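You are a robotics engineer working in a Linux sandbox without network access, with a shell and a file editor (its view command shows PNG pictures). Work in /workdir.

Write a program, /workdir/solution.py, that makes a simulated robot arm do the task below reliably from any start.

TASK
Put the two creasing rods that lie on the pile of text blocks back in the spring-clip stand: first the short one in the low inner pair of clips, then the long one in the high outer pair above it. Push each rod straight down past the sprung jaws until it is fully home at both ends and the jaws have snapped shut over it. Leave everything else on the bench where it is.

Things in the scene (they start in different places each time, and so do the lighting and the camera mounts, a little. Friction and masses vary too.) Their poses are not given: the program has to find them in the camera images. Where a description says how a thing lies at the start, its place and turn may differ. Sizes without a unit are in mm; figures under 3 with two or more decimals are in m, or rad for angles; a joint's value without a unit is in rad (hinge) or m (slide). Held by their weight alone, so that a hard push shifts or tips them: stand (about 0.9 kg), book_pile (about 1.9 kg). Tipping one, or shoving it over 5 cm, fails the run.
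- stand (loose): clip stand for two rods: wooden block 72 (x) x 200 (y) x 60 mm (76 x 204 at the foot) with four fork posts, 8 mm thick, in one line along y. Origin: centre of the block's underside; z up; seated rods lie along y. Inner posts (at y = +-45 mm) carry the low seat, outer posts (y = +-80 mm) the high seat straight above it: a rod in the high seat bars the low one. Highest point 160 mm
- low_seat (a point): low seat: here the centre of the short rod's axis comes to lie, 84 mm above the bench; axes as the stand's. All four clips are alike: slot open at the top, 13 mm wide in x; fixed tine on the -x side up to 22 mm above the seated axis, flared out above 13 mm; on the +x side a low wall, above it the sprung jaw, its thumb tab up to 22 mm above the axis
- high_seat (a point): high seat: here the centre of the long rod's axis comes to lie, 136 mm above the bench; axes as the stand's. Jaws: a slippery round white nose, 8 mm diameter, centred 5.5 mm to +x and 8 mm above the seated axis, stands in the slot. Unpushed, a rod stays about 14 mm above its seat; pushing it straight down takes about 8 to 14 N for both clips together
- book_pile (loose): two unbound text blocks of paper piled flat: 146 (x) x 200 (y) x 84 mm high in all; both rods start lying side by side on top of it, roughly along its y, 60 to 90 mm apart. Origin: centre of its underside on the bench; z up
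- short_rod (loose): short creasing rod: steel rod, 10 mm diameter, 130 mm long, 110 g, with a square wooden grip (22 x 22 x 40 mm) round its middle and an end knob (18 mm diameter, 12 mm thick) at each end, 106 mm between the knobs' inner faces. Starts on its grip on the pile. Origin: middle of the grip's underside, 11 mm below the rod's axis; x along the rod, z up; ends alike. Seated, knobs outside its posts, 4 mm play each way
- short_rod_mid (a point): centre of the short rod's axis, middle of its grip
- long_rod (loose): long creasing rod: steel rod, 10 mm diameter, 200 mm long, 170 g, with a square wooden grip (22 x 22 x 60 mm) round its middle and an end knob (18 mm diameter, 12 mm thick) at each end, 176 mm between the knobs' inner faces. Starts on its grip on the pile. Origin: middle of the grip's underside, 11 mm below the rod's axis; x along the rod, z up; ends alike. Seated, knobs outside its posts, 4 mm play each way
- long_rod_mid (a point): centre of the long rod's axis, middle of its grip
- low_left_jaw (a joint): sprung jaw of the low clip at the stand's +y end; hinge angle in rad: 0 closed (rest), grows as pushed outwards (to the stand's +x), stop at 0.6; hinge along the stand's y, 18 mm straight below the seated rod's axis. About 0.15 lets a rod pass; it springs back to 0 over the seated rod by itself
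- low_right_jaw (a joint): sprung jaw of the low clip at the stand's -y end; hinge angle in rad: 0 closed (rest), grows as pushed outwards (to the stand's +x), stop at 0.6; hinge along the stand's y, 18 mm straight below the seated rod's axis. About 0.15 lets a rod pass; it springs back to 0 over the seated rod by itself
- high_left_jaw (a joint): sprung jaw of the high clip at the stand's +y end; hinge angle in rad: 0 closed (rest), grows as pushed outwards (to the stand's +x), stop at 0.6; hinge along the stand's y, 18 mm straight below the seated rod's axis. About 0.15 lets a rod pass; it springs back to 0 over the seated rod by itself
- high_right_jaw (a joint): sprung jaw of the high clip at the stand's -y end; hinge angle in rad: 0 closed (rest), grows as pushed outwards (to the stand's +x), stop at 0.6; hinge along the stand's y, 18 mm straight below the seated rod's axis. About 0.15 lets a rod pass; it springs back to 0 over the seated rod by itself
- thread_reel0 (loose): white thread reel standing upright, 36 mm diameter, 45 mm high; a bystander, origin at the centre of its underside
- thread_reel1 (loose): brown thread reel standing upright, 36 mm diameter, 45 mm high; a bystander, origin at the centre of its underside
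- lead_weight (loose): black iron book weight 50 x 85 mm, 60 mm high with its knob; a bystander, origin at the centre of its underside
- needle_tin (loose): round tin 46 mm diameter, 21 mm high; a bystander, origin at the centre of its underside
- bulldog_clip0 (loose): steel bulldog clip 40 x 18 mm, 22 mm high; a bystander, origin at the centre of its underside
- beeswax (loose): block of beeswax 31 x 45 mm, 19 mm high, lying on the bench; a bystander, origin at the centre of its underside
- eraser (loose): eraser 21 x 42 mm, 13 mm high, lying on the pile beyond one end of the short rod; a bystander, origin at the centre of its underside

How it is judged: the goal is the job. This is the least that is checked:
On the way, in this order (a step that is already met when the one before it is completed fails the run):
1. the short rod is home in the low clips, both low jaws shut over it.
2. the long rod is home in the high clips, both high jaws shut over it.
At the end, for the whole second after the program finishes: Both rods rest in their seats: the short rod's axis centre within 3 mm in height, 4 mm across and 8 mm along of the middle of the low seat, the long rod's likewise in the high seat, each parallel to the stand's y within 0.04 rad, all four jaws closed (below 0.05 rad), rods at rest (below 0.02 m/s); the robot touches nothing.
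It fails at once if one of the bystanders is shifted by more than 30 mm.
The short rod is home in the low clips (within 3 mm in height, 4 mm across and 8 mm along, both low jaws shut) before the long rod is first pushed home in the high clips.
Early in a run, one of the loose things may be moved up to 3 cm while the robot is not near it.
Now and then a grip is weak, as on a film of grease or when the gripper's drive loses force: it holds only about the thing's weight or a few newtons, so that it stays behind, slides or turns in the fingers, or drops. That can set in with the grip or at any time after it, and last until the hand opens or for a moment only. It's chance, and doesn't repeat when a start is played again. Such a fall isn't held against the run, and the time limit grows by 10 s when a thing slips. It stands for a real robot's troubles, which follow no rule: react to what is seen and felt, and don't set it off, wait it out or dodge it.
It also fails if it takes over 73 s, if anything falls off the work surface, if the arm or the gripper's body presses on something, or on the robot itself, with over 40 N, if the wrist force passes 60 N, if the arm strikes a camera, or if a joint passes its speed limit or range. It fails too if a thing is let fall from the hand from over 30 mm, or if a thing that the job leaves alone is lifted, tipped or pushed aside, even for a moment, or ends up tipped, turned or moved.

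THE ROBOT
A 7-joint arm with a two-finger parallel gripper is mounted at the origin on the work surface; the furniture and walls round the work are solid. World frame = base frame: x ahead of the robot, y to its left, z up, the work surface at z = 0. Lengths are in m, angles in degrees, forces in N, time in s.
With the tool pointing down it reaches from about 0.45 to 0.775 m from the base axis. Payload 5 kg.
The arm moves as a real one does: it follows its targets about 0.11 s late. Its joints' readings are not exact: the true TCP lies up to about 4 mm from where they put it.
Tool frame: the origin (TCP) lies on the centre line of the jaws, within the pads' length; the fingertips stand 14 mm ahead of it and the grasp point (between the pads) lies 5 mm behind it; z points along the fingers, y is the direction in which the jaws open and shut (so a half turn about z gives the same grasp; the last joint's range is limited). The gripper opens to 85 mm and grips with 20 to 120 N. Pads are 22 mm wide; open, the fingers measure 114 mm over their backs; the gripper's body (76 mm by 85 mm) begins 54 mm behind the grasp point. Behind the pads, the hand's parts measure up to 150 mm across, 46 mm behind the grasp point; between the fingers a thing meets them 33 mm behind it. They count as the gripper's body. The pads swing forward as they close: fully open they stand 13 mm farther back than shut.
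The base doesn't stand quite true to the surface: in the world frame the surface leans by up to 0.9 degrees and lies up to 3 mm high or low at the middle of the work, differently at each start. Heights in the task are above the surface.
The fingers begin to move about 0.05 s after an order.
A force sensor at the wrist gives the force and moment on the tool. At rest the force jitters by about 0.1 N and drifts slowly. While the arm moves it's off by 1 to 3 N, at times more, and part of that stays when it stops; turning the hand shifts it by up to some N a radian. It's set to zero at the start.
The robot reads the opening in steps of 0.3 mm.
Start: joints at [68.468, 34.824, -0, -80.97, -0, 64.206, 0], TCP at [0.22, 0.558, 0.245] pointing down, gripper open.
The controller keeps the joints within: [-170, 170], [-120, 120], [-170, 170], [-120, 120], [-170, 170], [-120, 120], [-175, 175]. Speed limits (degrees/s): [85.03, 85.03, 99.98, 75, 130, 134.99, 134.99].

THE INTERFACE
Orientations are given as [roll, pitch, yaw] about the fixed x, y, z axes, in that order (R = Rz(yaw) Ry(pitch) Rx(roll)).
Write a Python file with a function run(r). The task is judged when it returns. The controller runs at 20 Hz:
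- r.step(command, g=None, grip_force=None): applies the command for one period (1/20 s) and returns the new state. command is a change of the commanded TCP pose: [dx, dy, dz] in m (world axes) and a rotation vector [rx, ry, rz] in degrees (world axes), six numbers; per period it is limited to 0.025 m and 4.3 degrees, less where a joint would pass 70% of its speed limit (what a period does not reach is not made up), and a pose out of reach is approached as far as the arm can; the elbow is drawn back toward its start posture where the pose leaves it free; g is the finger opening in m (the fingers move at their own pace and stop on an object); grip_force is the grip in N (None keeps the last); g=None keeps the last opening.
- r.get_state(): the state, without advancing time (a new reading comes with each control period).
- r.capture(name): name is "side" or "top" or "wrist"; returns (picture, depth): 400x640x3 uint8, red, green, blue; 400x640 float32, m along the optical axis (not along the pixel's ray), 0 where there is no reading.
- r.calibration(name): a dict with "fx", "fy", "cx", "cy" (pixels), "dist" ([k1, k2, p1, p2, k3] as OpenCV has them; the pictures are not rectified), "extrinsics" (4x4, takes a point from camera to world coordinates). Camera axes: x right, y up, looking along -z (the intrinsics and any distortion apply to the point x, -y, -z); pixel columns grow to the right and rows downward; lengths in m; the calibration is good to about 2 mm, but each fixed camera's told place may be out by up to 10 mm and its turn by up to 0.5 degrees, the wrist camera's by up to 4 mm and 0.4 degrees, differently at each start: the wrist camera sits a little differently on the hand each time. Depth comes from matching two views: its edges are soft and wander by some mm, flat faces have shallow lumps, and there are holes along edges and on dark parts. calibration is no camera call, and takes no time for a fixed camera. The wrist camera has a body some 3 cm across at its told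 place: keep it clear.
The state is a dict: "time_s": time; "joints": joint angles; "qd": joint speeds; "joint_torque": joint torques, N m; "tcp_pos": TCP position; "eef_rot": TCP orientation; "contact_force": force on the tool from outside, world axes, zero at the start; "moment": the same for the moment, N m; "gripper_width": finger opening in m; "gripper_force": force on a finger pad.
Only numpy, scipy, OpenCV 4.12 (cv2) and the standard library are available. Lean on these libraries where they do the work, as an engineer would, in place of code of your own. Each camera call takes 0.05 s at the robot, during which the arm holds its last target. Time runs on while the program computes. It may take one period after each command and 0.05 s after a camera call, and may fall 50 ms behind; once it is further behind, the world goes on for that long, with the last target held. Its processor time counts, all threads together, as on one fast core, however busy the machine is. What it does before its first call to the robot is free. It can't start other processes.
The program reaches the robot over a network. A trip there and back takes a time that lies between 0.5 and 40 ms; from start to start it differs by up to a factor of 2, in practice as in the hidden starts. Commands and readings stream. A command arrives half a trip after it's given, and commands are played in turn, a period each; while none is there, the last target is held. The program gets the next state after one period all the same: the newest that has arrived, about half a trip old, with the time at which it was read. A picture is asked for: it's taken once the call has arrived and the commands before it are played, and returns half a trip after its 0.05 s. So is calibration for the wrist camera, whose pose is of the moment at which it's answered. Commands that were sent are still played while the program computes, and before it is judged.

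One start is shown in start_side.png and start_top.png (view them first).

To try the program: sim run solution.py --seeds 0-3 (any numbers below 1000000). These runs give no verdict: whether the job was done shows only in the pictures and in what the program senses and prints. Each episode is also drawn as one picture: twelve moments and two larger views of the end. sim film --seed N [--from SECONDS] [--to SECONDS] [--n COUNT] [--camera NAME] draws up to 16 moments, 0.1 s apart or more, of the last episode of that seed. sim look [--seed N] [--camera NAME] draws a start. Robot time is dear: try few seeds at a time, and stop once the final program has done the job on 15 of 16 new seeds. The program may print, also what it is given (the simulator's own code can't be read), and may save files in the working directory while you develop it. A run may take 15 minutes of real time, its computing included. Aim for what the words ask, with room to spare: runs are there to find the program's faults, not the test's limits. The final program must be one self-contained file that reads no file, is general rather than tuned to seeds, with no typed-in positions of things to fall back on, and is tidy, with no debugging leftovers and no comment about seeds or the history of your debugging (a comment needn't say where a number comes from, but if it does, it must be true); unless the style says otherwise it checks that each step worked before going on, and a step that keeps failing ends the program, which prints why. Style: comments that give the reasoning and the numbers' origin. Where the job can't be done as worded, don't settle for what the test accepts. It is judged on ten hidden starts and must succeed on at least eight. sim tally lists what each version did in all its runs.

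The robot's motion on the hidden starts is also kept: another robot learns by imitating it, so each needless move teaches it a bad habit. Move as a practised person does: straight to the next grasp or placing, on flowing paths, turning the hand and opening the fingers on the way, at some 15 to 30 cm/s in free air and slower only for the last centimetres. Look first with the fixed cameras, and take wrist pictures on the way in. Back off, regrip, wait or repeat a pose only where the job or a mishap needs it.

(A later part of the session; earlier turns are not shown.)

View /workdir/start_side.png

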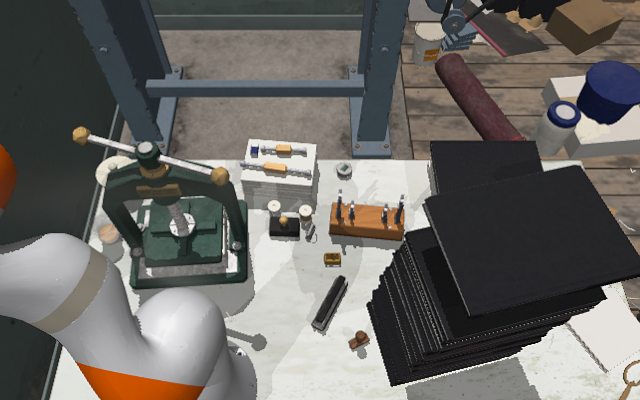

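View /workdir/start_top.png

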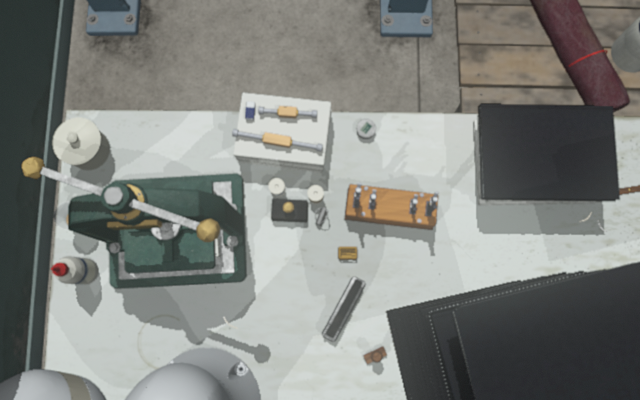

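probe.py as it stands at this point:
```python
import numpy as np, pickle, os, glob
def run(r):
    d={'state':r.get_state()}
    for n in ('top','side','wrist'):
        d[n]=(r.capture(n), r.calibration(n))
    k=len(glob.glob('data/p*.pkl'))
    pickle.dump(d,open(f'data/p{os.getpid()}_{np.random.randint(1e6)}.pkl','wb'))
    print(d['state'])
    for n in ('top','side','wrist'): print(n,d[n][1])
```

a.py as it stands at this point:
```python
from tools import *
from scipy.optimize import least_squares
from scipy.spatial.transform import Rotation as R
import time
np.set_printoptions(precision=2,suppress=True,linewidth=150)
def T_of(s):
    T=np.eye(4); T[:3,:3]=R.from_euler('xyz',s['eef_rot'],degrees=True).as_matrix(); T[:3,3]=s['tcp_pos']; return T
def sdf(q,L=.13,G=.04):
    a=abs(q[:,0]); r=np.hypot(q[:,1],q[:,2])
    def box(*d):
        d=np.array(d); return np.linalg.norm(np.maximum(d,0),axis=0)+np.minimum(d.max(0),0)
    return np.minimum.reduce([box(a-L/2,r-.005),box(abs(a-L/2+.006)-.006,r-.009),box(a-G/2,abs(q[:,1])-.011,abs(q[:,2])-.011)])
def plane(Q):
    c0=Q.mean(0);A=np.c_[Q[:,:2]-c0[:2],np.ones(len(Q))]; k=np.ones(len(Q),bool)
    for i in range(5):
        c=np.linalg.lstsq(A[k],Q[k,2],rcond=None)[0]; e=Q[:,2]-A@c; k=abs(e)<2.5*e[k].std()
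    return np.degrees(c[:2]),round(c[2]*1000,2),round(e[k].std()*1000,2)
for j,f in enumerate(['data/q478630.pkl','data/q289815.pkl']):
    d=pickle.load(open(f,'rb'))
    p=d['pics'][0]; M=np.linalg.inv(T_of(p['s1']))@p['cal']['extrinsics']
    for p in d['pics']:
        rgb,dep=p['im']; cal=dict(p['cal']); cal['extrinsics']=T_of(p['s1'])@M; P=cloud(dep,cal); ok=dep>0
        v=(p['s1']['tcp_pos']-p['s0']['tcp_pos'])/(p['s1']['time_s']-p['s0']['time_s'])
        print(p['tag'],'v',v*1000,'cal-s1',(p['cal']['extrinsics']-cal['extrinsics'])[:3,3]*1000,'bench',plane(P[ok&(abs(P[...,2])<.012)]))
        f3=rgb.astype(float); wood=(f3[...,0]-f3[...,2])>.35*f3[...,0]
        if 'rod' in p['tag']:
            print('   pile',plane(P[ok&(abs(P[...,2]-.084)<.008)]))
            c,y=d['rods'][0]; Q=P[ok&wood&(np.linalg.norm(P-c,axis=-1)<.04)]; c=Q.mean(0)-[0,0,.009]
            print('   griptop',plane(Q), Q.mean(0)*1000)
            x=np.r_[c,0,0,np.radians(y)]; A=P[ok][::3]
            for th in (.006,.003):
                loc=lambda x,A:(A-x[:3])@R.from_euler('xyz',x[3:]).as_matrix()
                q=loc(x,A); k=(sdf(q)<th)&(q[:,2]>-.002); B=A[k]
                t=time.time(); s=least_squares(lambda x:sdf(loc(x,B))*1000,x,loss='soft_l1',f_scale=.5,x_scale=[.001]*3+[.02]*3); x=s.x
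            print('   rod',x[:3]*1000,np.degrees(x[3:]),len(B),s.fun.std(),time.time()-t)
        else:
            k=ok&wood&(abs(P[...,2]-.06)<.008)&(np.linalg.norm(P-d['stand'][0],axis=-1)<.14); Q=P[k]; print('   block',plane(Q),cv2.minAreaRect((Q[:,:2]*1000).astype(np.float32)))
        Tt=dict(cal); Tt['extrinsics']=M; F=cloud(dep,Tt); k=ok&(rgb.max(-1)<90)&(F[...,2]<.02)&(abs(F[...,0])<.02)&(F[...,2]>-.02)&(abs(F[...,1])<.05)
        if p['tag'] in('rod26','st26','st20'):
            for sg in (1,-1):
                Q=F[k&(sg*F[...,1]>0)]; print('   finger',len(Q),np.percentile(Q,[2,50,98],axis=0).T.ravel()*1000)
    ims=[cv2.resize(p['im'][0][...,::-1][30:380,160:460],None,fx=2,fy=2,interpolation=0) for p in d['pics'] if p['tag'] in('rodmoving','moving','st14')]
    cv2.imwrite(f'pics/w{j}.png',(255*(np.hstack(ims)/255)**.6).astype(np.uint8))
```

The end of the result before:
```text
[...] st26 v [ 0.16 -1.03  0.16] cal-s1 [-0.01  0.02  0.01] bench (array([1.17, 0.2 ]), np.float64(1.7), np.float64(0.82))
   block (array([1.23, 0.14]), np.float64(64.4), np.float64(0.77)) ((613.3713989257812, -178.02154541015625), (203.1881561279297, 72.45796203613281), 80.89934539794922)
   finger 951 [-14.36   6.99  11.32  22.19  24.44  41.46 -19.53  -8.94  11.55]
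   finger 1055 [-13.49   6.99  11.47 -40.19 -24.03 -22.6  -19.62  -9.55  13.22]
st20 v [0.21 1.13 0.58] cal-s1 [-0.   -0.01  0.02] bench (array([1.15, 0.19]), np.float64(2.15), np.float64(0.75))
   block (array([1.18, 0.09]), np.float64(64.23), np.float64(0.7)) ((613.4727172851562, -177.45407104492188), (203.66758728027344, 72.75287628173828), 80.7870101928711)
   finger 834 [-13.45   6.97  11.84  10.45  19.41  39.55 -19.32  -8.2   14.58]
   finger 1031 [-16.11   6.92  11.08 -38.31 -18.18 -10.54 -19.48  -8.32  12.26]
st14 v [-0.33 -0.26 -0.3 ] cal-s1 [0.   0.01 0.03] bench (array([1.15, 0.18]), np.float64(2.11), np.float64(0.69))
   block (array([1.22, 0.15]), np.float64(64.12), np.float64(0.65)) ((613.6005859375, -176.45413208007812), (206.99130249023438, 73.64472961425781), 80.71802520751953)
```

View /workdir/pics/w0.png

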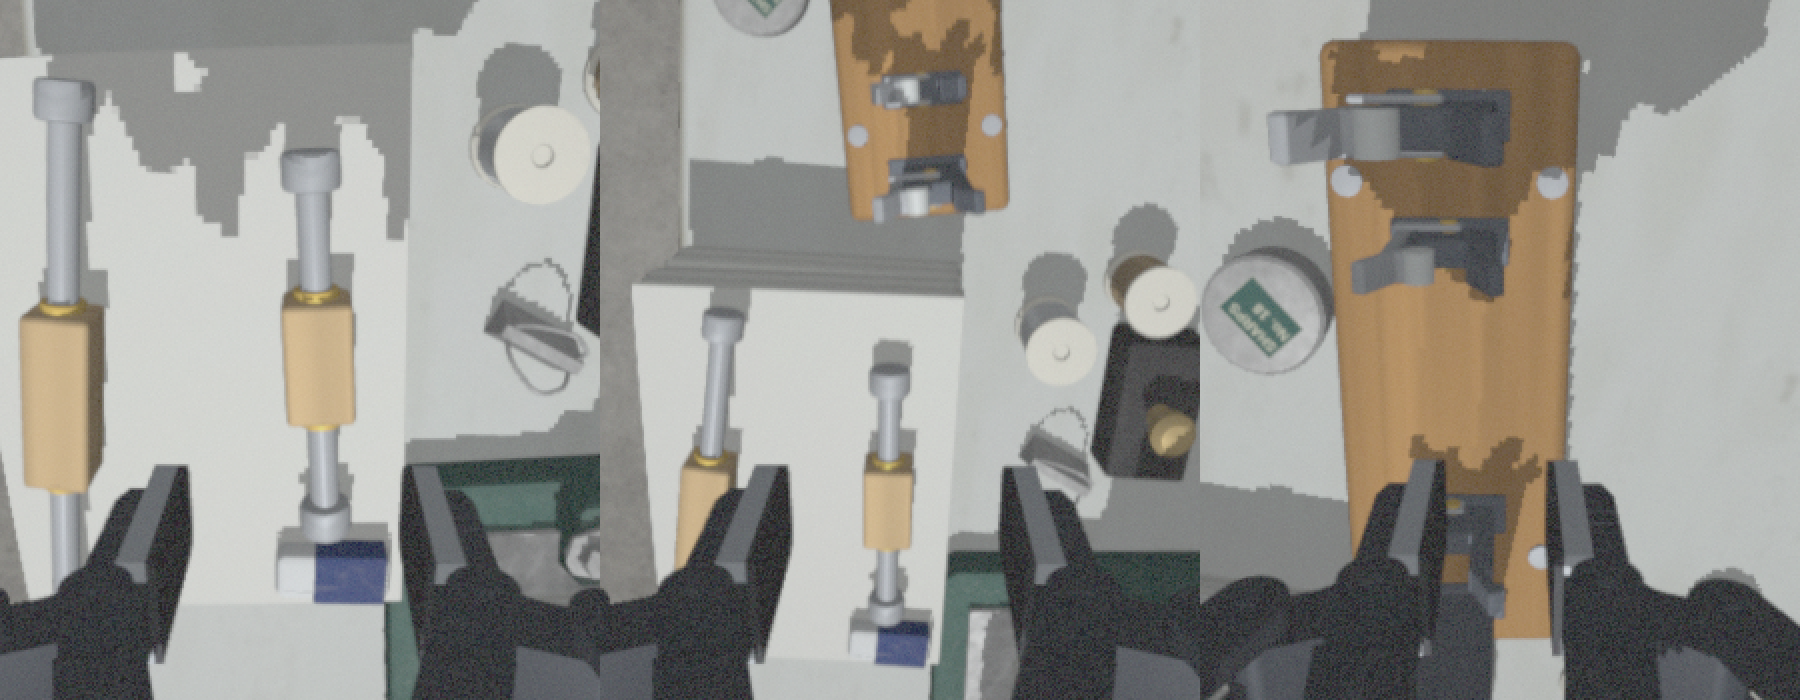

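```bash
cd /workdir; cat > solution.py <<'E'
"""Put the two creasing rods back in their spring-clip stand, the short one first.

The top camera gives rough places (its mount may be 10 mm and 0.5 degrees out, some 2 cm on
the bench). Everything finer comes from wrist pictures taken on the way in. The held rod and
the stand are measured in the same picture, so the errors of the camera mount and of the joint
readings shift both alike and drop out of the move that joins them.

Lengths are in m, forces in N, times in s. Poses are 4x4 matrices. A rod's frame has its origin
at the centre of its axis, x along the rod and z up; the stand's frame is the task's.
"""
from dataclasses import dataclass

import cv2
import numpy as np
from scipy.interpolate import PchipInterpolator
from scipy.optimize import least_squares
from scipy.spatial.transform import Rotation

# ---- Sizes from the task description ----
SHAFT_R, KNOB_R, KNOB_LENGTH, GRIP_HALF = 0.005, 0.009, 0.012, 0.011
BLOCK_HALF = np.array([0.036, 0.100])
FOOT_HALF = np.array([0.038, 0.102])
BLOCK_TOP, STAND_TOP, PILE_TOP = 0.060, 0.160, 0.084
TINE_TOP = 0.022            # tops of tine and thumb tab above a seat
UNPUSHED = 0.014            # height above its seat at which a rod lies on the shut jaws
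PAD_HALF, TIP_AHEAD = 0.011, 0.014
FINGER_THICKNESS = 0.0145   # (114 mm over the backs - 85 mm opening) / 2
PERIOD = 0.05

# ---- Choices ----
# 12 mm to spare on each side of the 22 mm grip, while the fingers' backs (37.5 mm from the
# middle) stay clear of the other rod's grip (49 mm away or more).
OPENING = 0.046
# One clip alone may push back with 7 N at 80 mm. The pads have about 10 mm of lever against
# that 0.56 N m, so they need some tens of newtons of friction each.
GRIP_FORCE = 80.0
TIP_CLEARANCE = 0.0045      # shut fingertips above whatever the grip lies on
TCP_ABOVE_AXIS = TIP_AHEAD + TIP_CLEARANCE - GRIP_HALF
CARRY_HEIGHT = STAND_TOP + GRIP_HALF + 0.02     # rod's axis; its grip clears the posts by 2 cm
MOUTH = TINE_TOP + SHAFT_R + 0.004              # axis above the seat just before entering a clip
# A rod passes the nose lying against the fixed tine, 1.5 mm to -x of the slot's middle.
AIM_ACROSS = -0.001
CRUISE = 0.30               # m/s in free air
TURN_RATE = np.radians(55)  # per second; the controller allows 86 degrees
BUMP_FORCE = 15.0           # well over the sensor's error in motion, well under the 40 N limit
ATTEMPTS = 4                # per rod
DOWN = np.diag([1.0, -1.0, -1.0, 1.0])          # tool pointing down, in a frame with z up


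@dataclass
class Rod:
    name: str
    length: float
    grip_length: float
    post: float                 # its clips stand at the stand's y = +-post
    seat: float                 # height of its seated axis
    pose: np.ndarray = None     # where it was last seen or felt


class Mishap(Exception):
    """A step went wrong in a way that a fresh grasp may mend."""


class GiveUp(Exception):
    """The job can't be carried on safely."""


# ======================================= Geometry =======================================

def make_pose(position, angles=(0.0, 0.0, 0.0)):
    pose = np.eye(4)
    pose[:3, :3] = Rotation.from_euler("xyz", angles).as_matrix()
    pose[:3, 3] = position
    return pose


def raised(pose, height):
    return make_pose((0.0, 0.0, height)) @ pose


def to_local(pose, points):
    return (points - pose[:3, 3]) @ pose[:3, :3]


def to_world(pose, points):
    return points @ pose[:3, :3].T + pose[:3, 3]


def frame_along(position, x_axis, up=(0.0, 0.0, 1.0)):
    """Pose with the given x axis, and z as near to `up` as that allows."""
    x = x_axis / np.linalg.norm(x_axis)
    y = np.cross(up, x)
    y /= np.linalg.norm(y)
    pose = make_pose(position)
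    pose[:3, :3] = np.column_stack([x, y, np.cross(x, y)])
    return pose


def hand_heading(position, axis):
    """Of the two ways along `axis`, the one for the tool's x (the wrist camera's side).

    Pointing down, the last joint stands at azimuth - yaw. Keeping that within 90 degrees of
    +70 is well inside its range, and puts the camera on the side away from the book press.
    """
    yaw = np.arctan2(position[1], position[0]) - np.radians(70)
    return axis if axis[0] * np.cos(yaw) + axis[1] * np.sin(yaw) > 0 else -axis


def fit_plane(points):
    """(point, upward normal) of the near-level plane that holds most of the points."""
    keep = np.ones(len(points), bool)
    design = np.column_stack([points[:, :2], np.ones(len(points))])
    for _ in range(4):
        coeff = np.linalg.lstsq(design[keep], points[keep, 2], rcond=None)[0]
        error = points[:, 2] - design @ coeff
        keep = np.abs(error) < 2.5 * error[keep].std()
    normal = np.array([-coeff[0], -coeff[1], 1.0])
    return points[keep].mean(axis=0), normal / np.linalg.norm(normal)


def footprint(points):
    """Centre, long direction, length and width of the least rectangle round points, from above."""
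    centre, size, angle = cv2.minAreaRect(points[:, :2].astype(np.float32))
    angle = np.radians(angle + (0 if size[0] > size[1] else 90))
    return np.array(centre), np.array([np.cos(angle), np.sin(angle), 0.0]), max(size), min(size)


def thinned(points, count):
    return points[::max(1, len(points) // count)]


# ======================================== Seeing ========================================

class Camera:
    """The lens of a camera: pixels to rays and points to pixels, in the camera's own axes."""

    def __init__(self, calibration):
        c = calibration
        self.pose = np.asarray(c["extrinsics"], float)
        self.matrix = np.array([[c["fx"], 0, c["cx"]], [0, c["fy"], c["cy"]], [0, 0, 1]])
        self.dist = np.asarray(c["dist"], float)
        flat = cv2.initInverseRectificationMap(self.matrix, self.dist, np.eye(3), np.eye(3),
                                               (640, 400), cv2.CV_32FC1)
        self.rays = np.dstack([flat[0], -flat[1], -np.ones_like(flat[0])])

    def pixels(self, points):
        """Columns and rows. Written out because cv2.projectPoints, which also works out
        Jacobians, is too slow for a search made while the arm moves."""
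        k1, k2, p1, p2, k3 = self.dist
        depth = np.maximum(-points[..., 2], 1e-3)
        x, y = points[..., 0] / depth, -points[..., 1] / depth
        r2 = x * x + y * y
        radial = np.where(r2 < 1.5, 1 + r2 * (k1 + r2 * (k2 + r2 * k3)), 1.0)
        xd = x * radial + 2 * p1 * x * y + p2 * (r2 + 2 * x * x)
        yd = y * radial + 2 * p2 * x * y + p1 * (r2 + 2 * y * y)
        return (self.matrix[0, 0] * xd + self.matrix[0, 2],
                self.matrix[1, 1] * yd + self.matrix[1, 2])


class View:
    """A picture with its depth as world points; for the wrist also the hand's pose and opening."""

    def __init__(self, camera, pose, picture, depth, tool=None, opening=None):
        self.camera, self.pose, self.depth = camera, pose, depth
        self.tool, self.opening = tool, opening
        self.valid = depth > 0
        self.points = cv2.transform(camera.rays * depth[..., None], pose[:3])
        self.hsv = cv2.cvtColor(cv2.GaussianBlur(picture, (3, 3), 0.6), cv2.COLOR_RGB2HSV)

    # Shadows halve the brightness but leave hue and saturation nearly alone. In OpenCV's units
    # the stand measures about hue 15, saturation 150, and the grips hue 19, saturation 95.
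    def stand_colour(self):
        return cv2.inRange(self.hsv, (6, 85, 20), (19, 255, 255)) > 0

    def grip_colour(self):
        return cv2.inRange(self.hsv, (12, 55, 35), (26, 135, 255)) > 0

    def blobs(self, mask, least_area):
        """World points of each connected patch of a mask."""
        count, labels, stats, _ = cv2.connectedComponentsWithStats(mask.astype(np.uint8))
        for label in range(1, count):
            left, top, width, height, area = stats[label]
            box = np.s_[top:top + height, left:left + width]
            if area >= least_area:
                points = self.points[box][(labels[box] == label) & self.valid[box]]
                if len(points) >= least_area / 2:
                    yield points.astype(float)

    def depth_beyond(self, points):
        """How far the seen surface lies behind each point; NaN where there is no reading."""
        local = to_local(self.pose, points)
        u, v = (np.rint(c).astype(int) for c in self.camera.pixels(local))
        inside = (u >= 0) & (u < 640) & (v >= 0) & (v < 400)
        seen = self.depth[np.clip(v, 0, 399), np.clip(u, 0, 639)]
        return np.where(inside & (seen > 0), seen + local[..., 2], np.nan)

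    def scene_near(self, centre, radius):
        """World points round a place, without the robot's own fingers."""
        points = self.points[::2, ::2][self.valid[::2, ::2]]
        offset = points - centre.astype(np.float32)
        points = points[np.einsum("ij,ij->i", offset, offset) < radius ** 2].astype(float)
        x, y, z = to_local(self.tool, points).T
        # The fingers' room, widened by the camera mount's 4 mm; the links above are broader.
        pads = (np.abs(x) < PAD_HALF + 0.005) & (z < TIP_AHEAD + 0.005)
        links = (np.abs(x) < 0.045) & (z < -0.02)
        beside = np.abs(y) > self.opening / 2 - 0.002
        return points[~(((pads & (np.abs(y) < self.opening / 2 + 0.02)) | links) & beside)]


def survey(view, short, long):
    """Rough poses from the top camera: sets the rods' and returns the stand's."""
    radius = np.hypot(view.points[..., 0], view.points[..., 1])
    in_reach = view.valid & (radius > 0.3) & (radius < 0.85)
    level = view.points[in_reach & (np.abs(view.points[..., 2]) < 0.03)]
    origin, normal = fit_plane(thinned(level, 4000).astype(float))
    height = (view.points - origin) @ normal

    def rough_pose(points, top, z):
        """Heights are the task's; this camera's depth only says which thing is which."""
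        centre, axis, length, width = footprint(points)
        position = np.array([*centre, z])
        return frame_along(position, hand_heading(position, axis)), length, width

    mask = in_reach & view.stand_colour() & (np.abs(height - BLOCK_TOP) < 0.018)
    blocks = [rough_pose(points, BLOCK_TOP, 0.0) for points in view.blobs(mask, 600)]
    blocks = [b for b in blocks if 0.17 < b[1] < 0.25 and 0.055 < b[2] < 0.11]
    if not blocks:
        raise GiveUp("the top camera shows no stand")
    stand = min(blocks, key=lambda b: abs(b[1] - 2 * BLOCK_HALF[1]))[0]

    grip_top = PILE_TOP + 2 * GRIP_HALF
    mask = in_reach & view.grip_colour() & (np.abs(height - grip_top) < 0.025)
    grips = [rough_pose(points, grip_top, PILE_TOP + GRIP_HALF) for points in view.blobs(mask, 80)]
    # The rods start 60 to 90 mm apart; the pair whose lengths fit best is taken.
    pairs = [(a, b) for a in grips for b in grips
             if a[1] < b[1] and 0.04 < np.linalg.norm(a[0][:3, 3] - b[0][:3, 3]) < 0.14]
    if not pairs:
        raise GiveUp("the top camera shows no pair of rods on the pile")
    first, second = min(pairs, key=lambda p: abs(p[0][1] - short.grip_length)
                        + abs(p[1][1] - long.grip_length))
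    short.pose, long.pose = first[0], second[0]
    return stand @ make_pose((0, 0, 0), (0, 0, np.pi / 2))


def tall_furniture(view, start, goal):
    """(azimuth, radius, top) of the outermost tall thing that the first swing passes, or None."""
    # Depth edges smear into stray points; keep those that agree with their surroundings.
    window = np.ones((3, 3), np.uint8)
    solid = view.valid & (cv2.dilate(view.depth, window) - cv2.erode(view.depth, window) < 0.03)
    points = view.points[solid & (view.points[..., 2] > 0.22)]
    azimuth, radius = np.arctan2(points[:, 1], points[:, 0]), np.hypot(points[:, 0], points[:, 1])
    # The arm itself fills the first 20 degrees of the sweep.
    swept = ((azimuth < np.arctan2(start[1], start[0]) - np.radians(20))
             & (azimuth > np.arctan2(goal[1], goal[0])) & (radius > 0.3) & (radius < 0.8))
    if swept.sum() < 30:
        return None
    outer = swept & (radius > np.percentile(radius[swept], 98))
    return np.median(azimuth[outer]), np.median(radius[outer]), np.percentile(points[swept, 2], 99)


def rod_distance(rod, local):
    """Signed distance from points in the rod's frame to its surface."""
    def solid(*outside):
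        outside = np.array(outside)
        return np.linalg.norm(np.maximum(outside, 0), axis=0) + np.minimum(outside.max(axis=0), 0)

    along, radius = np.abs(local[:, 0]), np.hypot(local[:, 1], local[:, 2])
    knob_middle = (rod.length - KNOB_LENGTH) / 2
    return np.minimum.reduce([
        solid(along - rod.length / 2, radius - SHAFT_R),
        solid(np.abs(along - knob_middle) - KNOB_LENGTH / 2, radius - KNOB_R),
        solid(along - rod.grip_length / 2, *(np.abs(local[:, 1:]).T - GRIP_HALF))])


def ridge_votes(view, rod, centre, axes, tolerance):
    """For each trial axis, the shares of the rod's top line that the depth bears out and denies.

    What is hidden behind something nearer, or outside the picture, counts for neither.
    """
    along = np.linspace(-0.5, 0.5, 44) * (rod.length - 0.004)
    radius = np.select([np.abs(along) < rod.grip_length / 2,
                        np.abs(along) > rod.length / 2 - KNOB_LENGTH], [GRIP_HALF, KNOB_R], SHAFT_R)
    eye = view.pose[:3, 3] - centre
    facing = eye - (axes @ eye)[:, None] * axes
    facing /= np.linalg.norm(facing, axis=1, keepdims=True)
    beyond = view.depth_beyond(centre + axes[:, None] * along[:, None]
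                               + facing[:, None] * radius[:, None])
    wrong = (beyond > tolerance) | ((beyond < -tolerance) & (beyond > -0.008))
    return (np.abs(beyond) <= tolerance).mean(axis=1), wrong.mean(axis=1)


def refine_rod(view, rod, pose):
    """Fit the rod's shape to the depth points on its upper half."""
    near = view.scene_near(pose[:3, 3], rod.length / 2 + 0.015)
    local = to_local(pose, near)
    near = near[np.hypot(local[:, 1], local[:, 2]) < 0.025]
    for gate in (0.007, 0.003, 0.0025):
        local = to_local(pose, near)
        local = thinned(local[(local[:, 2] > -0.001) & (rod_distance(rod, local) < gate)], 600)
        if len(local) < 60:
            return None

        def shift(p):       # p in mm and degrees, which are of like effect at the rod's size
            return make_pose(p[:3] / 1000, np.radians(p[3:]))

        # The faint pull towards no change settles the roll where only round parts are seen.
        fit = least_squares(
            lambda p: np.r_[1000 * rod_distance(rod, to_local(shift(p), local)), 0.02 * p],
            np.zeros(6), loss="soft_l1", f_scale=0.5, max_nfev=7)
        pose = pose @ shift(fit.x)
    return pose


_YAW, _TILT = (a.ravel() for a in np.meshgrid(np.radians(np.arange(0, 180, 3)),
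                                              np.radians(np.arange(-48, 49, 4))))
TRIAL_AXES = np.column_stack([np.cos(_YAW) * np.cos(_TILT), np.sin(_YAW) * np.cos(_TILT),
                              np.sin(_TILT)])


def find_rod(view, rod, near, radius):
    """Pose of the rod in a wrist picture, lying or held, within `radius` of a place; or None."""
    mask = cv2.morphologyEx(view.grip_colour().astype(np.uint8), cv2.MORPH_OPEN, np.ones((5, 5)))
    trials = []
    for points in view.blobs(mask, 200):
        # The axis lies half a grip's thickness under the highest of the wood.
        top = points[points[:, 2] > np.median(points[:, 2]) - 0.003]
        centre = np.array([*footprint(top)[0], np.median(top[:, 2]) - GRIP_HALF])
        if np.linalg.norm(centre - near) < radius:
            right, wrong = ridge_votes(view, rod, centre, TRIAL_AXES, 0.003)
            best = np.argmax(right - wrong)
            trials.append((right[best] - wrong[best], centre, TRIAL_AXES[best]))
    for _, centre, axis in sorted(trials, key=lambda t: -t[0])[:3]:
        pose = refine_rod(view, rod, frame_along(centre, axis))
        if pose is None:
            continue
        right, wrong = ridge_votes(view, rod, pose[:3, 3], pose[None, :3, 0], 0.0025)
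        # The other rod fails this: its grip and knobs are elsewhere on a third of the line.
        if right[0] > 0.4 and wrong[0] < 0.2 * right[0]:
            return frame_along(pose[:3, 3], pose[:3, 0])
    return None


def find_stand(view, guess):
    """Pose of the stand in a wrist picture, and whether an end of the block was in sight.

    Height and lean come from the depth of the block's top, place and turn from its outline in
    the colour picture, which is sharper than the depth's. Returns (None, False) if not seen.
    """
    wood = view.stand_colour()
    local = cv2.transform(view.points, np.linalg.inv(guess)[:3])
    on_top = wood & view.valid & cv2.inRange(local, (-0.1, -0.17, BLOCK_TOP - 0.014),
                                             (0.1, 0.17, BLOCK_TOP + 0.014)).astype(bool)
    patches = list(view.blobs(on_top, 1200))
    if not patches:
        return None, False
    top = thinned(np.vstack(patches), 3000)
    origin, normal = fit_plane(top)
    top = top[np.abs((top - origin) @ normal) < 0.003]

    # First guess: the least rectangle, of which the camera's end is the one in full view.
    centre, axis, length, _ = footprint(top)
    if abs(axis @ guess[:3, 1]) < 0.7:
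        axis = np.cross(axis, (0, 0, 1))
    axis = axis * np.sign(axis @ view.tool[:3, 0])
    centre = np.array([*centre, origin[2]])
    centre += axis * (((top - centre) @ axis).max() - BLOCK_HALF[1])
    centre -= normal * ((centre - origin) @ normal)
    y_axis = axis * np.sign(axis @ guess[:3, 1])
    face = frame_along(centre, np.cross(y_axis, normal), normal)

    # Outline pixels, except where the picture's edge or something in front of the block makes it.
    height = local[..., 2] - to_local(guess, origin)[2]
    blocked = cv2.dilate((view.valid & (height > 0.012)).astype(np.uint8), np.ones((9, 9)))
    outline = cv2.morphologyEx(wood.astype(np.uint8), cv2.MORPH_GRADIENT,
                               cv2.getStructuringElement(cv2.MORPH_CROSS, (3, 3)))
    rays = view.camera.rays[(outline > 0) & (blocked == 0)] @ view.pose[:3, :3].T
    eye = view.pose[:3, 3]
    edge = eye + rays * ((origin - eye) @ normal / (rays @ normal))[:, None]

    def edge_errors(pose, points):
        """Distances (mm) outside the long sides and the ends. Seen from beside the block, the
        outline is the foot's lower edge, not the top's."""
        xy, camera = to_local(pose, points)[:, :2], to_local(pose, eye)
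        outward = np.sign(xy) * camera[:2]
        foot = outward + (FOOT_HALF - outward) * camera[2] / (camera[2] + BLOCK_TOP)
        return 1000 * (np.abs(xy) - np.maximum(BLOCK_HALF, foot))

    def shift(p):
        return make_pose((p[0] / 1000, p[1] / 1000, 0), (0, 0, np.radians(p[2])))

    for gate in (6.0, 2.0):
        points = edge[np.abs(edge_errors(face, edge).max(axis=1)) < gate]
        if len(points) < 150:
            return None, False
        fit = least_squares(lambda p: np.r_[edge_errors(face @ shift(p), points).max(axis=1), 0.01 * p],
                            np.zeros(3), loss="soft_l1", f_scale=0.5, max_nfev=8)
        face = face @ shift(fit.x)
    errors = edge_errors(face, points)
    end_seen = np.sum((errors[:, 1] > -1.0) & (errors[:, 0] < -4.0)) > 30
    return face @ make_pose((0, 0, -BLOCK_TOP)), end_seen


def jaws_to_plus_x(view, stand, rods):
    """The block is symmetric: turn its frame so that the thumb tabs, which reach farther out
    than the tines' 15 mm, lie on the +x side."""
    x, y, z = to_local(stand, view.scene_near(stand[:3, 3], 0.2)).T
    tabs = np.zeros(len(x), bool)
    for rod in rods:
        tabs |= (np.abs(np.abs(y) - rod.post) < 0.005) & (np.abs(z - rod.seat - TINE_TOP) < 0.006)
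    tabs &= (np.abs(x) > 0.018) & (np.abs(x) < 0.032)
    return stand if np.sign(x[tabs]).sum() >= 0 else stand @ make_pose((0, 0, 0), (0, 0, np.pi))


def mount_error(view):
    """Where the wrist camera sees the TCP, in the tool frame: its mount's error, from the pads."""
    points = to_local(view.tool, view.points[view.valid & (view.depth < 0.18)].astype(float))
    x, y, z = points.T
    pads = (np.abs(x) < 0.02) & (np.abs(z) < 0.02) & (np.abs(np.abs(y) - view.opening / 2) < 0.015)
    corners = []
    for side in (1, -1):
        pad = points[pads & (side * y > 0)] * (1, side, 1)
        if len(pad) < 200:
            return np.zeros(3)
        corners.append((np.percentile(pad[:, 0], 90), np.percentile(pad[:, 1], 5),
                        np.percentile(pad[:, 2], 97)))
    left, right = np.array(corners)
    # The pads swing on a circle, so they fall back with about the square of the opening.
    tip = TIP_AHEAD - 0.013 * (view.opening / 0.085) ** 2
    error = [(left[0] + right[0]) / 2 - PAD_HALF, (left[1] - right[1]) / 2,
             (left[2] + right[2]) / 2 - tip]
    return np.clip(error, -0.005, 0.005)


# ======================================== Moving ========================================

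def ease(u, ramp):
    """Share of a stroke done at the share u of its time: cosine ramps round a steady speed."""
    u = min(max(u, 0.0), 1.0)
    if u > 0.5:
        return 1 - ease(1 - u, ramp)
    done = u / 2 - ramp / (2 * np.pi) * np.sin(np.pi * u / ramp) if u < ramp else u - ramp / 2
    return done / (1 - ramp)


def coordinates(tool):
    """Tool pose as position, roll, pitch and yaw, with no roll or pitch for pointing down."""
    return np.r_[tool[:3, 3], Rotation.from_matrix((tool @ DOWN)[:3, :3]).as_euler("xyz")]


def state_pose(state):
    return make_pose(state["tcp_pos"], np.radians(state["eef_rot"]))


class Arm:
    """Moves the hand as a sum of smooth strokes that overlap in time.

    A lift, a traverse and a descent then run into each other, and a correction after a picture
    is one more stroke laid over those under way, so the hand needn't stop for it.
    """

    def __init__(self, robot):
        self.robot = robot
        self.state = robot.get_state()
        self.history = [self.state]
        self.camera = Camera(robot.calibration("wrist"))
        self.mount = np.linalg.inv(state_pose(self.state)) @ self.camera.pose
        self.command = coordinates(state_pose(self.state))
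        self.goal = self.command.copy()         # where the planned strokes will end
        self.last_step = np.zeros(6)
        self.strokes = []                       # (start, duration, ramp, offset as a function)
        self.clock = 0.0                        # counts commands, so pictures skip no part of a path
        self.opening = None
        self.holding = False

    @property
    def tool(self):
        return state_pose(self.state)

    @property
    def force(self):
        return np.asarray(self.state["contact_force"], float)

    def remaining(self):
        return max([start + duration - self.clock for start, duration, _, _ in self.strokes] + [0])

    def add_stroke(self, offset, duration, delay=0.0):
        ramp = min(0.5, 0.45 / duration)
        self.strokes.append((self.clock + delay, duration, ramp, offset))
        self.goal = self.goal + offset(1.0)

    def change_to(self, tool):
        """Change of coordinates from the plan's end to a pose."""
        change = coordinates(tool) - self.goal
        change[5] = (change[5] + np.pi) % (2 * np.pi) - np.pi
        return change

    def add(self, change, delay=0.0, least=0.35, speed=CRUISE):
        """Plan a straight stroke; returns the time from now to its end."""
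        steady = max(np.linalg.norm(change[:3]) / speed, np.linalg.norm(change[3:]) / TURN_RATE)
        duration = max(least, steady + min(steady, 0.45))
        self.add_stroke(lambda share: share * change, duration, delay)
        return delay + duration

    def send(self, target):
        turn = Rotation.from_euler("xyz", target[3:]) * Rotation.from_euler("xyz", self.command[3:]).inv()
        self.last_step = target - self.command
        self.state = self.robot.step(np.r_[self.last_step[:3], turn.as_rotvec(degrees=True)],
                                     g=self.opening, grip_force=GRIP_FORCE)
        self.history.append(self.state)
        self.command = target
        self.clock += PERIOD

    def step(self):
        """One period of the planned strokes."""
        now = self.clock + PERIOD
        target = self.goal.copy()
        for start, duration, ramp, offset in self.strokes:
            target += offset(ease((now - start) / duration, ramp)) - offset(1.0)
        self.strokes = [s for s in self.strokes if s[0] + s[1] > now + 1e-6]
        self.send(target)

    def play(self, until=0.0):
        """Follow the plan until `until` seconds of it are left, watching grip and force."""
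        while self.remaining() > until + 1e-6:
            self.step()
            if self.holding and self.state["gripper_width"] < 2 * GRIP_HALF - 0.005:
                self.brake()
                raise Mishap("it slipped out of the fingers")
            if np.linalg.norm(self.force) > BUMP_FORCE:
                self.back_off()
                raise Mishap("the hand met something on its way")

    def nudge(self, offset):
        """One period's move, for feeling the way; drops whatever was planned."""
        self.strokes = []
        self.goal = self.command + np.r_[offset, 0, 0, 0]
        self.send(self.goal.copy())

    def brake(self):
        velocity = self.last_step[:3]
        for share in (0.75, 0.5, 0.25, 0.0):
            self.nudge(share * velocity)

    def back_off(self):
        """The command runs ahead of the arm: take it back to the arm, and 3 mm with the force."""
        self.nudge(self.tool[:3, 3] - self.command[:3]
                   + 0.003 * self.force / np.linalg.norm(self.force))
        self.wait(0.2)

    def wait(self, seconds):
        for _ in range(round(seconds / PERIOD)):
            self.step()

    def look(self):
        """A wrist picture, with the hand's pose at the moment it was taken."""
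        picture, depth = self.robot.capture("wrist")
        self.state = self.robot.get_state()
        self.history = self.history[-8:] + [self.state]
        # Measured: a picture shows the start of the call's 0.05 s, the next state its end.
        moment = self.state["time_s"] - 0.05
        times = [s["time_s"] for s in self.history]
        track = np.unwrap([coordinates(state_pose(s)) for s in self.history], axis=0)
        place = np.array([np.interp(moment, times, column) for column in track.T])
        tool = make_pose(place[:3], place[3:]) @ DOWN
        return View(self.camera, tool @ self.mount, picture, depth, tool, self.state["gripper_width"])

    def travel(self, tool, clear_height):
        """Plan an arch: up to the TCP height `clear_height`, across, and down to the pose."""
        change = self.change_to(tool)
        rise = max(clear_height, tool[2, 3], self.goal[2]) - self.goal[2]
        # Half-way through the lift the hand is clear of its neighbours, and it reaches full
        # height before the traverse has gone 4 cm.
        lifted = self.add(np.array([0, 0, rise, 0, 0, 0])) if rise > 0.001 else 0.0
        across = self.add(change * (1, 1, 0, 1, 1, 1), delay=lifted / 2)
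        if change[2] - rise < -0.001:
            self.add(np.array([0, 0, change[2] - rise, 0, 0, 0]), delay=max(lifted, across - 0.45))

    def descend(self, tool, speed):
        """Plan a descent to a pose, finishing any sideways correction before its last third."""
        change = self.change_to(tool)
        aligned = max(self.add(change * (1, 1, 0, 1, 1, 1), least=0.25, speed=0.2), self.remaining())
        duration = max(0.4, 2 * abs(change[2]) / speed)
        self.add(change * (0, 0, 1, 0, 0, 0), delay=max(0.0, aligned - 0.6 * duration), least=duration)

    def swing(self, tool, furniture):
        """Plan the first move: an arc about the base that passes outside tall furniture."""
        start, change = self.goal.copy(), self.change_to(tool)
        ends = [start[:3], tool[:3, 3]]
        knots = [(np.arctan2(p[1], p[0]), np.hypot(p[0], p[1]), p[2]) for p in ends]
        first, last = knots[0][0], knots[1][0]
        if furniture is not None:
            azimuth, radius, top = furniture
            # The wrist is about 8 cm in radius and rides 0.285 m above the TCP: this keeps it
            # 7 cm outside the furniture, and the forearm well above it.
            knots.insert(1, (np.clip(azimuth, last + 0.2, first - 0.2),
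                             np.clip(radius + 0.15, 0.6, 0.72), max(top - 0.17, start[2])))
        knots = np.array(knots)
        curve = PchipInterpolator((knots[:, 0] - first) / (last - first), knots)

        def offset(share):
            azimuth, radius, z = curve(share)
            position = np.array([radius * np.cos(azimuth), radius * np.sin(azimuth), z])
            return np.r_[position - start[:3], share * change[3:]]

        path = np.array([offset(share)[:3] for share in np.linspace(0, 1, 20)])
        length = np.linalg.norm(np.diff(path, axis=0), axis=1).sum()
        self.add_stroke(offset, max(length / CRUISE, abs(change[5]) / TURN_RATE) + 0.45)


# ======================================== The job ========================================

class Job:
    LOOK_ABOVE = 0.085      # hand above its grasp for the picture: the whole rod is in view

    def __init__(self, robot):
        self.rods = [Rod("short rod", 0.130, 0.040, post=0.045, seat=0.084),
                     Rod("long rod", 0.200, 0.060, post=0.080, seat=0.136)]
        self.arm = Arm(robot)
        camera = Camera(robot.calibration("top"))
        self.overview = View(camera, camera.pose, *robot.capture("top"))
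        self.stand = survey(self.overview, *self.rods)
        self.stand_measured = False
        self.tcp_seen = None        # the TCP in the tool frame, as the wrist camera has it
        self.held = None            # the held rod's pose in the tool frame, likewise

    def run(self):
        arm = self.arm
        arm.opening = OPENING
        above = raised(self.grasp_pose(self.rods[0]), self.LOOK_ABOVE)
        arm.swing(above, tall_furniture(self.overview, arm.goal, above[:3, 3]))
        for rod in self.rods:
            if rod is not self.rods[0]:
                self.travel(raised(self.grasp_pose(rod), self.LOOK_ABOVE))
            self.put_away(rod)
        arm.add(np.array([0, 0, 0.07, 0, 0, 0]))
        arm.play()
        arm.wait(0.15)

    def put_away(self, rod):
        view = None
        for attempt in range(ATTEMPTS):
            try:
                view = self.search(rod) if attempt else self.sight(rod)
                if self.is_home(rod):
                    break
                in_clips = self.lies_in_clips(rod)
                self.pick_up(rod, view)
                if not in_clips:
                    self.carry_to_clips(rod)
                self.push_home(rod)
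                self.let_go(rod)
                break
            except Mishap as mishap:
                print(f"{rod.name}, attempt {attempt + 1}: {mishap}")
                self.free_hand(rod)
        else:
            raise GiveUp(f"the {rod.name} is not home after {ATTEMPTS} attempts")
        print(f"{rod.name} is home at {self.arm.state['time_s']:.1f} s")

    # ---- Where things are ----

    def travel(self, tool):
        self.arm.travel(tool, self.stand[2, 3] + CARRY_HEIGHT + TCP_ABOVE_AXIS)

    def grasp_pose(self, rod):
        centre = rod.pose[:3, 3]
        pose = frame_along(centre, hand_heading(centre, rod.pose[:3, 0]))
        seen = np.zeros(3) if self.tcp_seen is None else self.tcp_seen
        return pose @ make_pose((0, 0, TCP_ABOVE_AXIS)) @ DOWN @ make_pose(-seen)

    def seating_pose(self, rod, height):
        """Tool pose that puts the held rod `height` above its seat."""
        centre = to_world(self.stand, np.array([AIM_ACROSS, 0.0, rod.seat + height]))
        target = frame_along(centre, hand_heading(centre, self.stand[:3, 1]), self.stand[:3, 2])
        return target @ np.linalg.inv(self.held)

    def seat_errors(self, rod):
        """Where the rod's axis passes its two clips, from the seat: across, along and up."""
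        ends = to_world(rod.pose, np.array([[-rod.post, 0, 0], [rod.post, 0, 0]]))
        ends = to_local(self.stand, ends)
        return ends[np.argsort(ends[:, 1])] - [[0, -rod.post, rod.seat], [0, rod.post, rod.seat]]

    def is_home(self, rod):
        """Within 2.5 mm of the seat the rod is under the noses and leaves them free to shut."""
        return np.all(np.abs(self.seat_errors(rod)) < (0.003, 0.006, 0.0025))

    def lies_in_clips(self, rod):
        return np.all(np.abs(self.seat_errors(rod)) < (0.0035, 0.005, UNPUSHED + 0.004))

    def sight(self, rod):
        """Find the rod on the way in. It may have been moved 3 cm since the survey's 2 cm."""
        self.arm.play(until=0.3)
        view = self.arm.look()
        if self.tcp_seen is None:
            self.tcp_seen = mount_error(view)
        pose = find_rod(view, rod, rod.pose[:3, 3], 0.07)
        if pose is None:
            raise Mishap("it is not in sight where it was")
        rod.pose = pose
        return view

    def search(self, rod):
        """Find the rod after a mishap: from where the hand is, and then from ever higher up."""
        arm = self.arm
        place = rod.pose[:3, 3].copy()
        heading = hand_heading(place, self.stand[:3, 1])
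        # The fingers hide what lies on the side away from the camera, so the view moves that way.
        lookouts = [None, (0.0, 0.22), (-0.08, 0.30), (0.08, 0.30)]
        for lookout in lookouts:
            if lookout is not None:
                position = np.r_[(place + lookout[0] * heading)[:2], lookout[1]]
                self.travel(frame_along(position, heading) @ DOWN)
                arm.play()
            view = arm.look()
            pose = find_rod(view, rod, place, 0.35)
            if pose is not None:
                rod.pose = pose
                break
        else:
            raise GiveUp(f"the {rod.name} is nowhere to be seen")
        if self.stand_measured:
            self.update_stand(view)
        grasp = self.grasp_pose(rod)
        if not 0.41 < np.hypot(*grasp[:2, 3]) < 0.77:
            raise GiveUp(f"the {rod.name} lies out of reach")
        if np.linalg.norm(arm.change_to(grasp)[:2]) > 0.03 or abs(arm.change_to(grasp)[5]) > 0.3:
            self.travel(raised(grasp, self.LOOK_ABOVE))
            return self.sight(rod)
        return view

    def update_stand(self, view):
        """Take the stand's pose from a picture; says whether its place along the rods showed."""
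        pose, end_seen = find_stand(view, self.stand)
        if end_seen:
            self.stand = pose if self.stand_measured else jaws_to_plus_x(view, pose, self.rods)
            self.stand_measured = True
        return end_seen

    # ---- Steps ----

    def pick_up(self, rod, view):
        arm = self.arm
        grasp = self.grasp_pose(rod)
        arm.descend(grasp, speed=0.2)
        arm.play()
        arm.opening = 0.0
        for _ in range(30):
            before = arm.state["gripper_width"]
            arm.step()
            if before < 0.033 and abs(before - arm.state["gripper_width"]) < 0.0002:
                break
        if abs(arm.state["gripper_width"] - 2 * GRIP_HALF) > 0.004:
            raise Mishap(f"the fingers shut to {1000 * arm.state['gripper_width']:.0f} mm, not on its grip")
        arm.holding = True
        self.held = np.linalg.inv(grasp) @ frame_along(rod.pose[:3, 3], grasp[:3, 0])

    def measure_held(self, rod, view):
        """The rod's pose in the hand, which shows any slide or turn since it was gripped."""
        pose = find_rod(view, rod, view.tool[:3, 3], 0.05)
        if pose is None:
            raise Mishap("it can't be seen in the fingers")
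        local = np.linalg.inv(view.tool) @ pose
        self.held = frame_along(local[:3, 3], local[:3, 0] * np.sign(local[0, 0]), (0, 0, -1))

    def carry_to_clips(self, rod):
        """Carry the rod over the stand and plan its descent to the mouth of its clips."""
        arm = self.arm
        self.travel(self.seating_pose(rod, CARRY_HEIGHT - rod.seat))
        for _ in range(5):
            arm.play(until=0.2)
            view = arm.look()
            self.measure_held(rod, view)
            if not self.update_stand(view):
                # The block's end lies beyond the picture's upper edge: move on towards it.
                arm.add(np.r_[0.04 * view.tool[:2, 0], 0, 0, 0, 0])
                continue
            mouth = self.seating_pose(rod, MOUTH)
            arm.descend(mouth, speed=0.2)
            # The mount's 0.4 degrees are worth 0.3 mm over 4 cm; from farther, look once more.
            if np.linalg.norm(mouth[:3, 3] - view.tool[:3, 3]) < 0.04:
                return
        raise GiveUp("the stand can't be made out from the wrist")

    def push_home(self, rod):
        """Press straight down through the jaws until the seats push back."""
        arm = self.arm
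        arm.play(until=0.1)
        home = self.seating_pose(rod, 0.0)[:3, 3]
        up, across = self.stand[:3, 2], self.stand[:3, 0]
        while arm.remaining() > 0:
            arm.step()
        bias = arm.force
        while True:
            height = (arm.command[:3] - home) @ up
            force = arm.force - bias
            if (height < 0.003 and force @ up > 8) or height < -0.0025 or force @ up > 30:
                break
            speed = 0.03 if height > 0.003 else 0.01
            arm.nudge(-up * speed * PERIOD)

    def let_go(self, rod):
        """Open the hand and check the rod before leaving it."""
        arm = self.arm
        self.free_hand(rod)
        view = arm.look()
        pose = find_rod(view, rod, rod.pose[:3, 3], 0.05)
        if pose is None:
            raise Mishap("it can't be seen in the clips")
        rod.pose = pose
        self.update_stand(view)
        if not self.is_home(rod):
            heights = 1000 * self.seat_errors(rod)[:, 2]
            raise Mishap(f"its ends lie {heights[0]:.0f} and {heights[1]:.0f} mm above their seats")

    def free_hand(self, rod):
        arm = self.arm
        if arm.holding:
            rod.pose = arm.tool @ self.held
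        arm.holding, arm.opening = False, OPENING
        for _ in range(20):
            if arm.state["gripper_width"] > OPENING - 0.008:
                break
            arm.step()


def run(r):
    try:
        Job(r).run()
    except (GiveUp, Mishap) as reason:
        print(f"stopped: {reason}")
E
cat > mkdev.sh <<'E'
#!/bin/bash
# dev.py = solution + logging wrapper
sed 's/^def run(r):/def run0(r):/' solution.py > dev.py; cat harness.py >> dev.py
[ -n "$1" ] && echo "FAULT=$1" >> dev.py; true
E
chmod +x mkdev.sh
cat > harness.py <<'E'

import pickle, time, traceback
FAULT=None
LOG=dict(steps=[],views=[])
np.set_printoptions(precision=2,suppress=True,linewidth=160)
class Proxy:
    def __init__(s,r): s.r=r; s.last=None
    def __getattr__(s,n): return getattr(s.r,n)
    def capture(s,n):
        s.last=s.r.capture(n); LOG.setdefault('raw',[]).append((n,s.last)); return s.last
    def calibration(s,n):
        c=s.r.calibration(n); LOG['cal_'+n]=c; return c
    def step(s,c,g=None,grip_force=None):
        if FAULT: g,grip_force=FAULT(JOB,g,grip_force)
        st=s.r.step(c,g=g,grip_force=grip_force); LOG['steps'].append((JOB.arm.command[:3]+np.array(c[:3]),st,PHASE[0],g)); return st
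PHASE=['']; JOB=None
def wrap(cls,name,after=None):
    f=getattr(cls,name)
    def g(self,*a,**k):
        if cls is Job: PHASE[0]=name
        try: out=f(self,*a,**k); return out
        finally:
            if after: after(self,locals().get('out'),*a)
    setattr(cls,name,g)
_run=Job.run
def jr(self):
    global JOB; JOB=self; _run(self)
Job.run=jr
wrap(Arm,'look',lambda s,v,*a:LOG['views'].append(dict(raw=s.robot.last,pose=v.pose,tool=v.tool,opening=v.opening,stand=JOB.stand.copy(),rods=[r.pose.copy() for r in JOB.rods],phase=PHASE[0],t=s.state['time_s'])))
def ang(T): return np.degrees(Rotation.from_matrix(T[:3,:3]).as_euler('xyz'))
wrap(Job,'sight',lambda s,o,rod:print(f" {s.arm.state['time_s']:.2f} sight",rod.pose[:3,3]*1000,ang(rod.pose),'tcp',s.tcp_seen*1000))
wrap(Job,'search',lambda s,o,rod:print(f" {s.arm.state['time_s']:.2f} search",rod.pose[:3,3]*1000,ang(rod.pose)))
wrap(Job,'measure_held',lambda s,o,*a:print(f" {s.arm.state['time_s']:.2f} held",s.held[:3,3]*1000,ang(s.held@DOWN)))
wrap(Job,'update_stand',lambda s,o,*a:print("      stand",o,s.stand[:3,3]*1000,ang(s.stand)))
wrap(Job,'let_go',lambda s,o,rod:print("      seat",s.seat_errors(rod).ravel()*1000))
for n in ('pick_up','carry_to_clips'): wrap(Job,n)
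wrap(Job,'push_home',lambda s,o,rod:(LOG.setdefault('push',[]).append((s.seating_pose(rod,0),s.stand.copy())),print('      pushed',(s.arm.tool-s.seating_pose(rod,0))[:3,3]@s.stand[:3,:3]*1000,s.arm.force@s.stand[:3,:3])))
def run(r):
    try: run0(Proxy(r))
    except Exception: traceback.print_exc(); print(traceback.format_exc())
    fn='data/r%d.pkl'%int(abs(LOG['cal_top']['extrinsics'][0,3])*1e6%1e4); pickle.dump(LOG,open(fn,'wb')); print(fn)
E
cat > a.py <<'E'
from solution import *
import pickle,glob,time
np.set_printoptions(precision=2,suppress=True,linewidth=160)
def ang(T): return np.degrees(Rotation.from_matrix(T[:3,:3]).as_euler('xyz'))
rods=[Rod("short rod", 0.130, 0.040, post=0.045, seat=0.084),Rod("long rod", 0.200, 0.060, post=0.080, seat=0.136)]
for f in sorted(glob.glob('data/p*.pkl')):
    d=pickle.load(open(f,'rb')); t=time.time(); c=Camera(d['top'][1]); v=View(c,c.pose,*d['top'][0]); s=survey(v,*rods)
    print(s[:3,3]*1000,ang(s),[(r.pose[:3,3]*1000,ang(r.pose)[2]) for r in rods],tall_furniture(v,[.22,.558],rods[0].pose[:3,3]),time.time()-t)
for f in ['data/q478630.pkl','data/q289815.pkl']:
    d=pickle.load(open(f,'rb')); c=Camera(d['pics'][0]['cal']); 
    for p in d['pics']:
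        if 'moving' in p['tag']: continue
        t=time.time(); v=View(c,p['cal']['extrinsics'],*p['im'],state_pose(p['s1']),p['s1']['gripper_width']); t1=time.time()-t
        if 'rod' in p['tag']:
            for r in rods:
                t=time.time(); T=find_rod(v,r,d['rods'][0][0],.2); print(p['tag'],r.name,None if T is None else (T[:3,3]*1000,ang(T)),round(t1,3),round(time.time()-t,3))
            print('  mount',mount_error(v)*1000)
        else:
            t=time.time(); T,e=find_stand(v,make_pose([*d['stand'][0][:2],0],(0,0,np.radians(d['stand'][1]+90)))); t=time.time()-t; T=jaws_to_plus_x(v,T,rods); print(p['tag'],T[:3,3]*1000,ang(T),e,t)
E
python3 a.py
```

```text
[ 421.57 -310.27    0.  ] [ 0.    0.   -3.73] [(array([ 636.59, -148.66,   95.  ]), np.float64(-84.9492745399475)), (array([ 569.05, -147.61,   95.  ]), np.float64(-88.00178050994873))] (np.float32(0.51807153), np.float32(0.48656934), np.float32(0.44725016)) 0.1389775276184082
[ 594.75 -166.77    0.  ] [ 0.    0.   -9.02] [(array([ 485.93, -391.8 ,   95.  ]), np.float64(-105.9427947998047)), (array([ 413.43, -381.11,   95.  ]), np.float64(-98.39788055419919))] (np.float32(0.46386623), np.float32(0.48999798), np.float32(0.45800278)) 0.09429264068603516
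[ 544.68 -388.67    0.  ] [0.   0.   9.43] [(array([ 553.18, -153.99,   95.  ]), np.float64(-88.37867975234985)), (array([ 637.87, -138.09,   95.  ]), np.float64(-93.79841613769528))] (np.float32(0.479766), np.float32(0.48039144), np.float32(0.46211556)) 0.09913492202758789
[ 590.81 -177.5     0.  ] [  0.    0.  -10.2] [(array([ 449.31, -324.49,   95.  ]), np.float64(-64.00468826293945)), (array([ 383.14, -367.75,   95.  ]), np.float64(-61.115619659423835))] (np.float32(0.47255218), np.float32(0.47797808), np.float32(0.44607127)) 0.0866403579711914
rod26 short rod (array([ 545.66, -154.35,   97.55]), array([ 0.  , -0.37, 93.78])) 0.004 0.064
rod26 long rod (array([ 629.31, -138.82,   97.89]), array([ 0.  , -0.7 , 84.89])) 0.004 0.073
  mount [-3.11  0.18 -0.14]
rod20 short rod (array([ 545.7 , -154.69,   97.53]), array([ 0.  , -0.62, 93.55])) 0.004 0.085
rod20 long rod (array([ 629.4 , -138.91,   97.78]), array([ 0.  , -0.53, 85.1 ])) 0.004 0.085
  mount [-3.16  0.24  1.48]
rod15 short rod (array([ 545.78, -154.09,   97.48]), array([ 0.  , -0.49, 93.52])) 0.004 0.086
rod15 long rod (array([ 629.28, -138.73,   97.8 ]), array([ 0.  , -0.56, 85.  ])) 0.004 0.073
  mount [-3.19  0.12  1.84]
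st26 [ 551.33 -376.69    0.69] [ 0.36 -0.03  9.44] True 0.0296475887298584
st20 [ 551.41 -376.52    0.57] [ 0.37 -0.13  9.71] True 0.028861045837402344
st14 [ 551.23 -376.5     0.52] [ 0.4   0.02 10.12] True 0.02252650260925293
rod26 short rod (array([ 447.93, -318.09,   95.96]), array([  0.  ,   0.06, 117.92])) 0.004 0.062
rod26 long rod (array([ 381.86, -361.13,   94.5 ]), array([  0.  ,   0.21, 118.84])) 0.004 0.075
  mount [ 0.37 -0.16  0.14]
rod20 short rod (array([ 447.96, -318.72,   95.9 ]), array([  0.  ,   0.3 , 117.86])) 0.004 0.068
rod20 long rod (array([ 381.9 , -361.57,   94.57]), array([  0.  ,   0.12, 118.8 ])) 0.004 0.068
  mount [ 0.16 -0.19 -0.71]
rod15 short rod (array([ 447.61, -318.56,   95.98]), array([  0.  ,   0.23, 117.9 ])) 0.003 0.082
rod15 long rod (array([ 382.15, -361.75,   94.65]), array([  0.  ,   0.12, 118.86])) 0.003 0.096
  mount [ 0.27 -0.2   0.63]
st26 [ 613.42 -178.93    4.54] [ 0.33 -1.16 -9.35] True 0.032248497009277344
st20 [ 613.43 -178.84    4.4 ] [ 0.28 -1.18 -9.26] True 0.024083375930786133
st14 [ 613.57 -179.02    4.42] [ 0.38 -1.25 -9.37] True 0.028809309005737305
```

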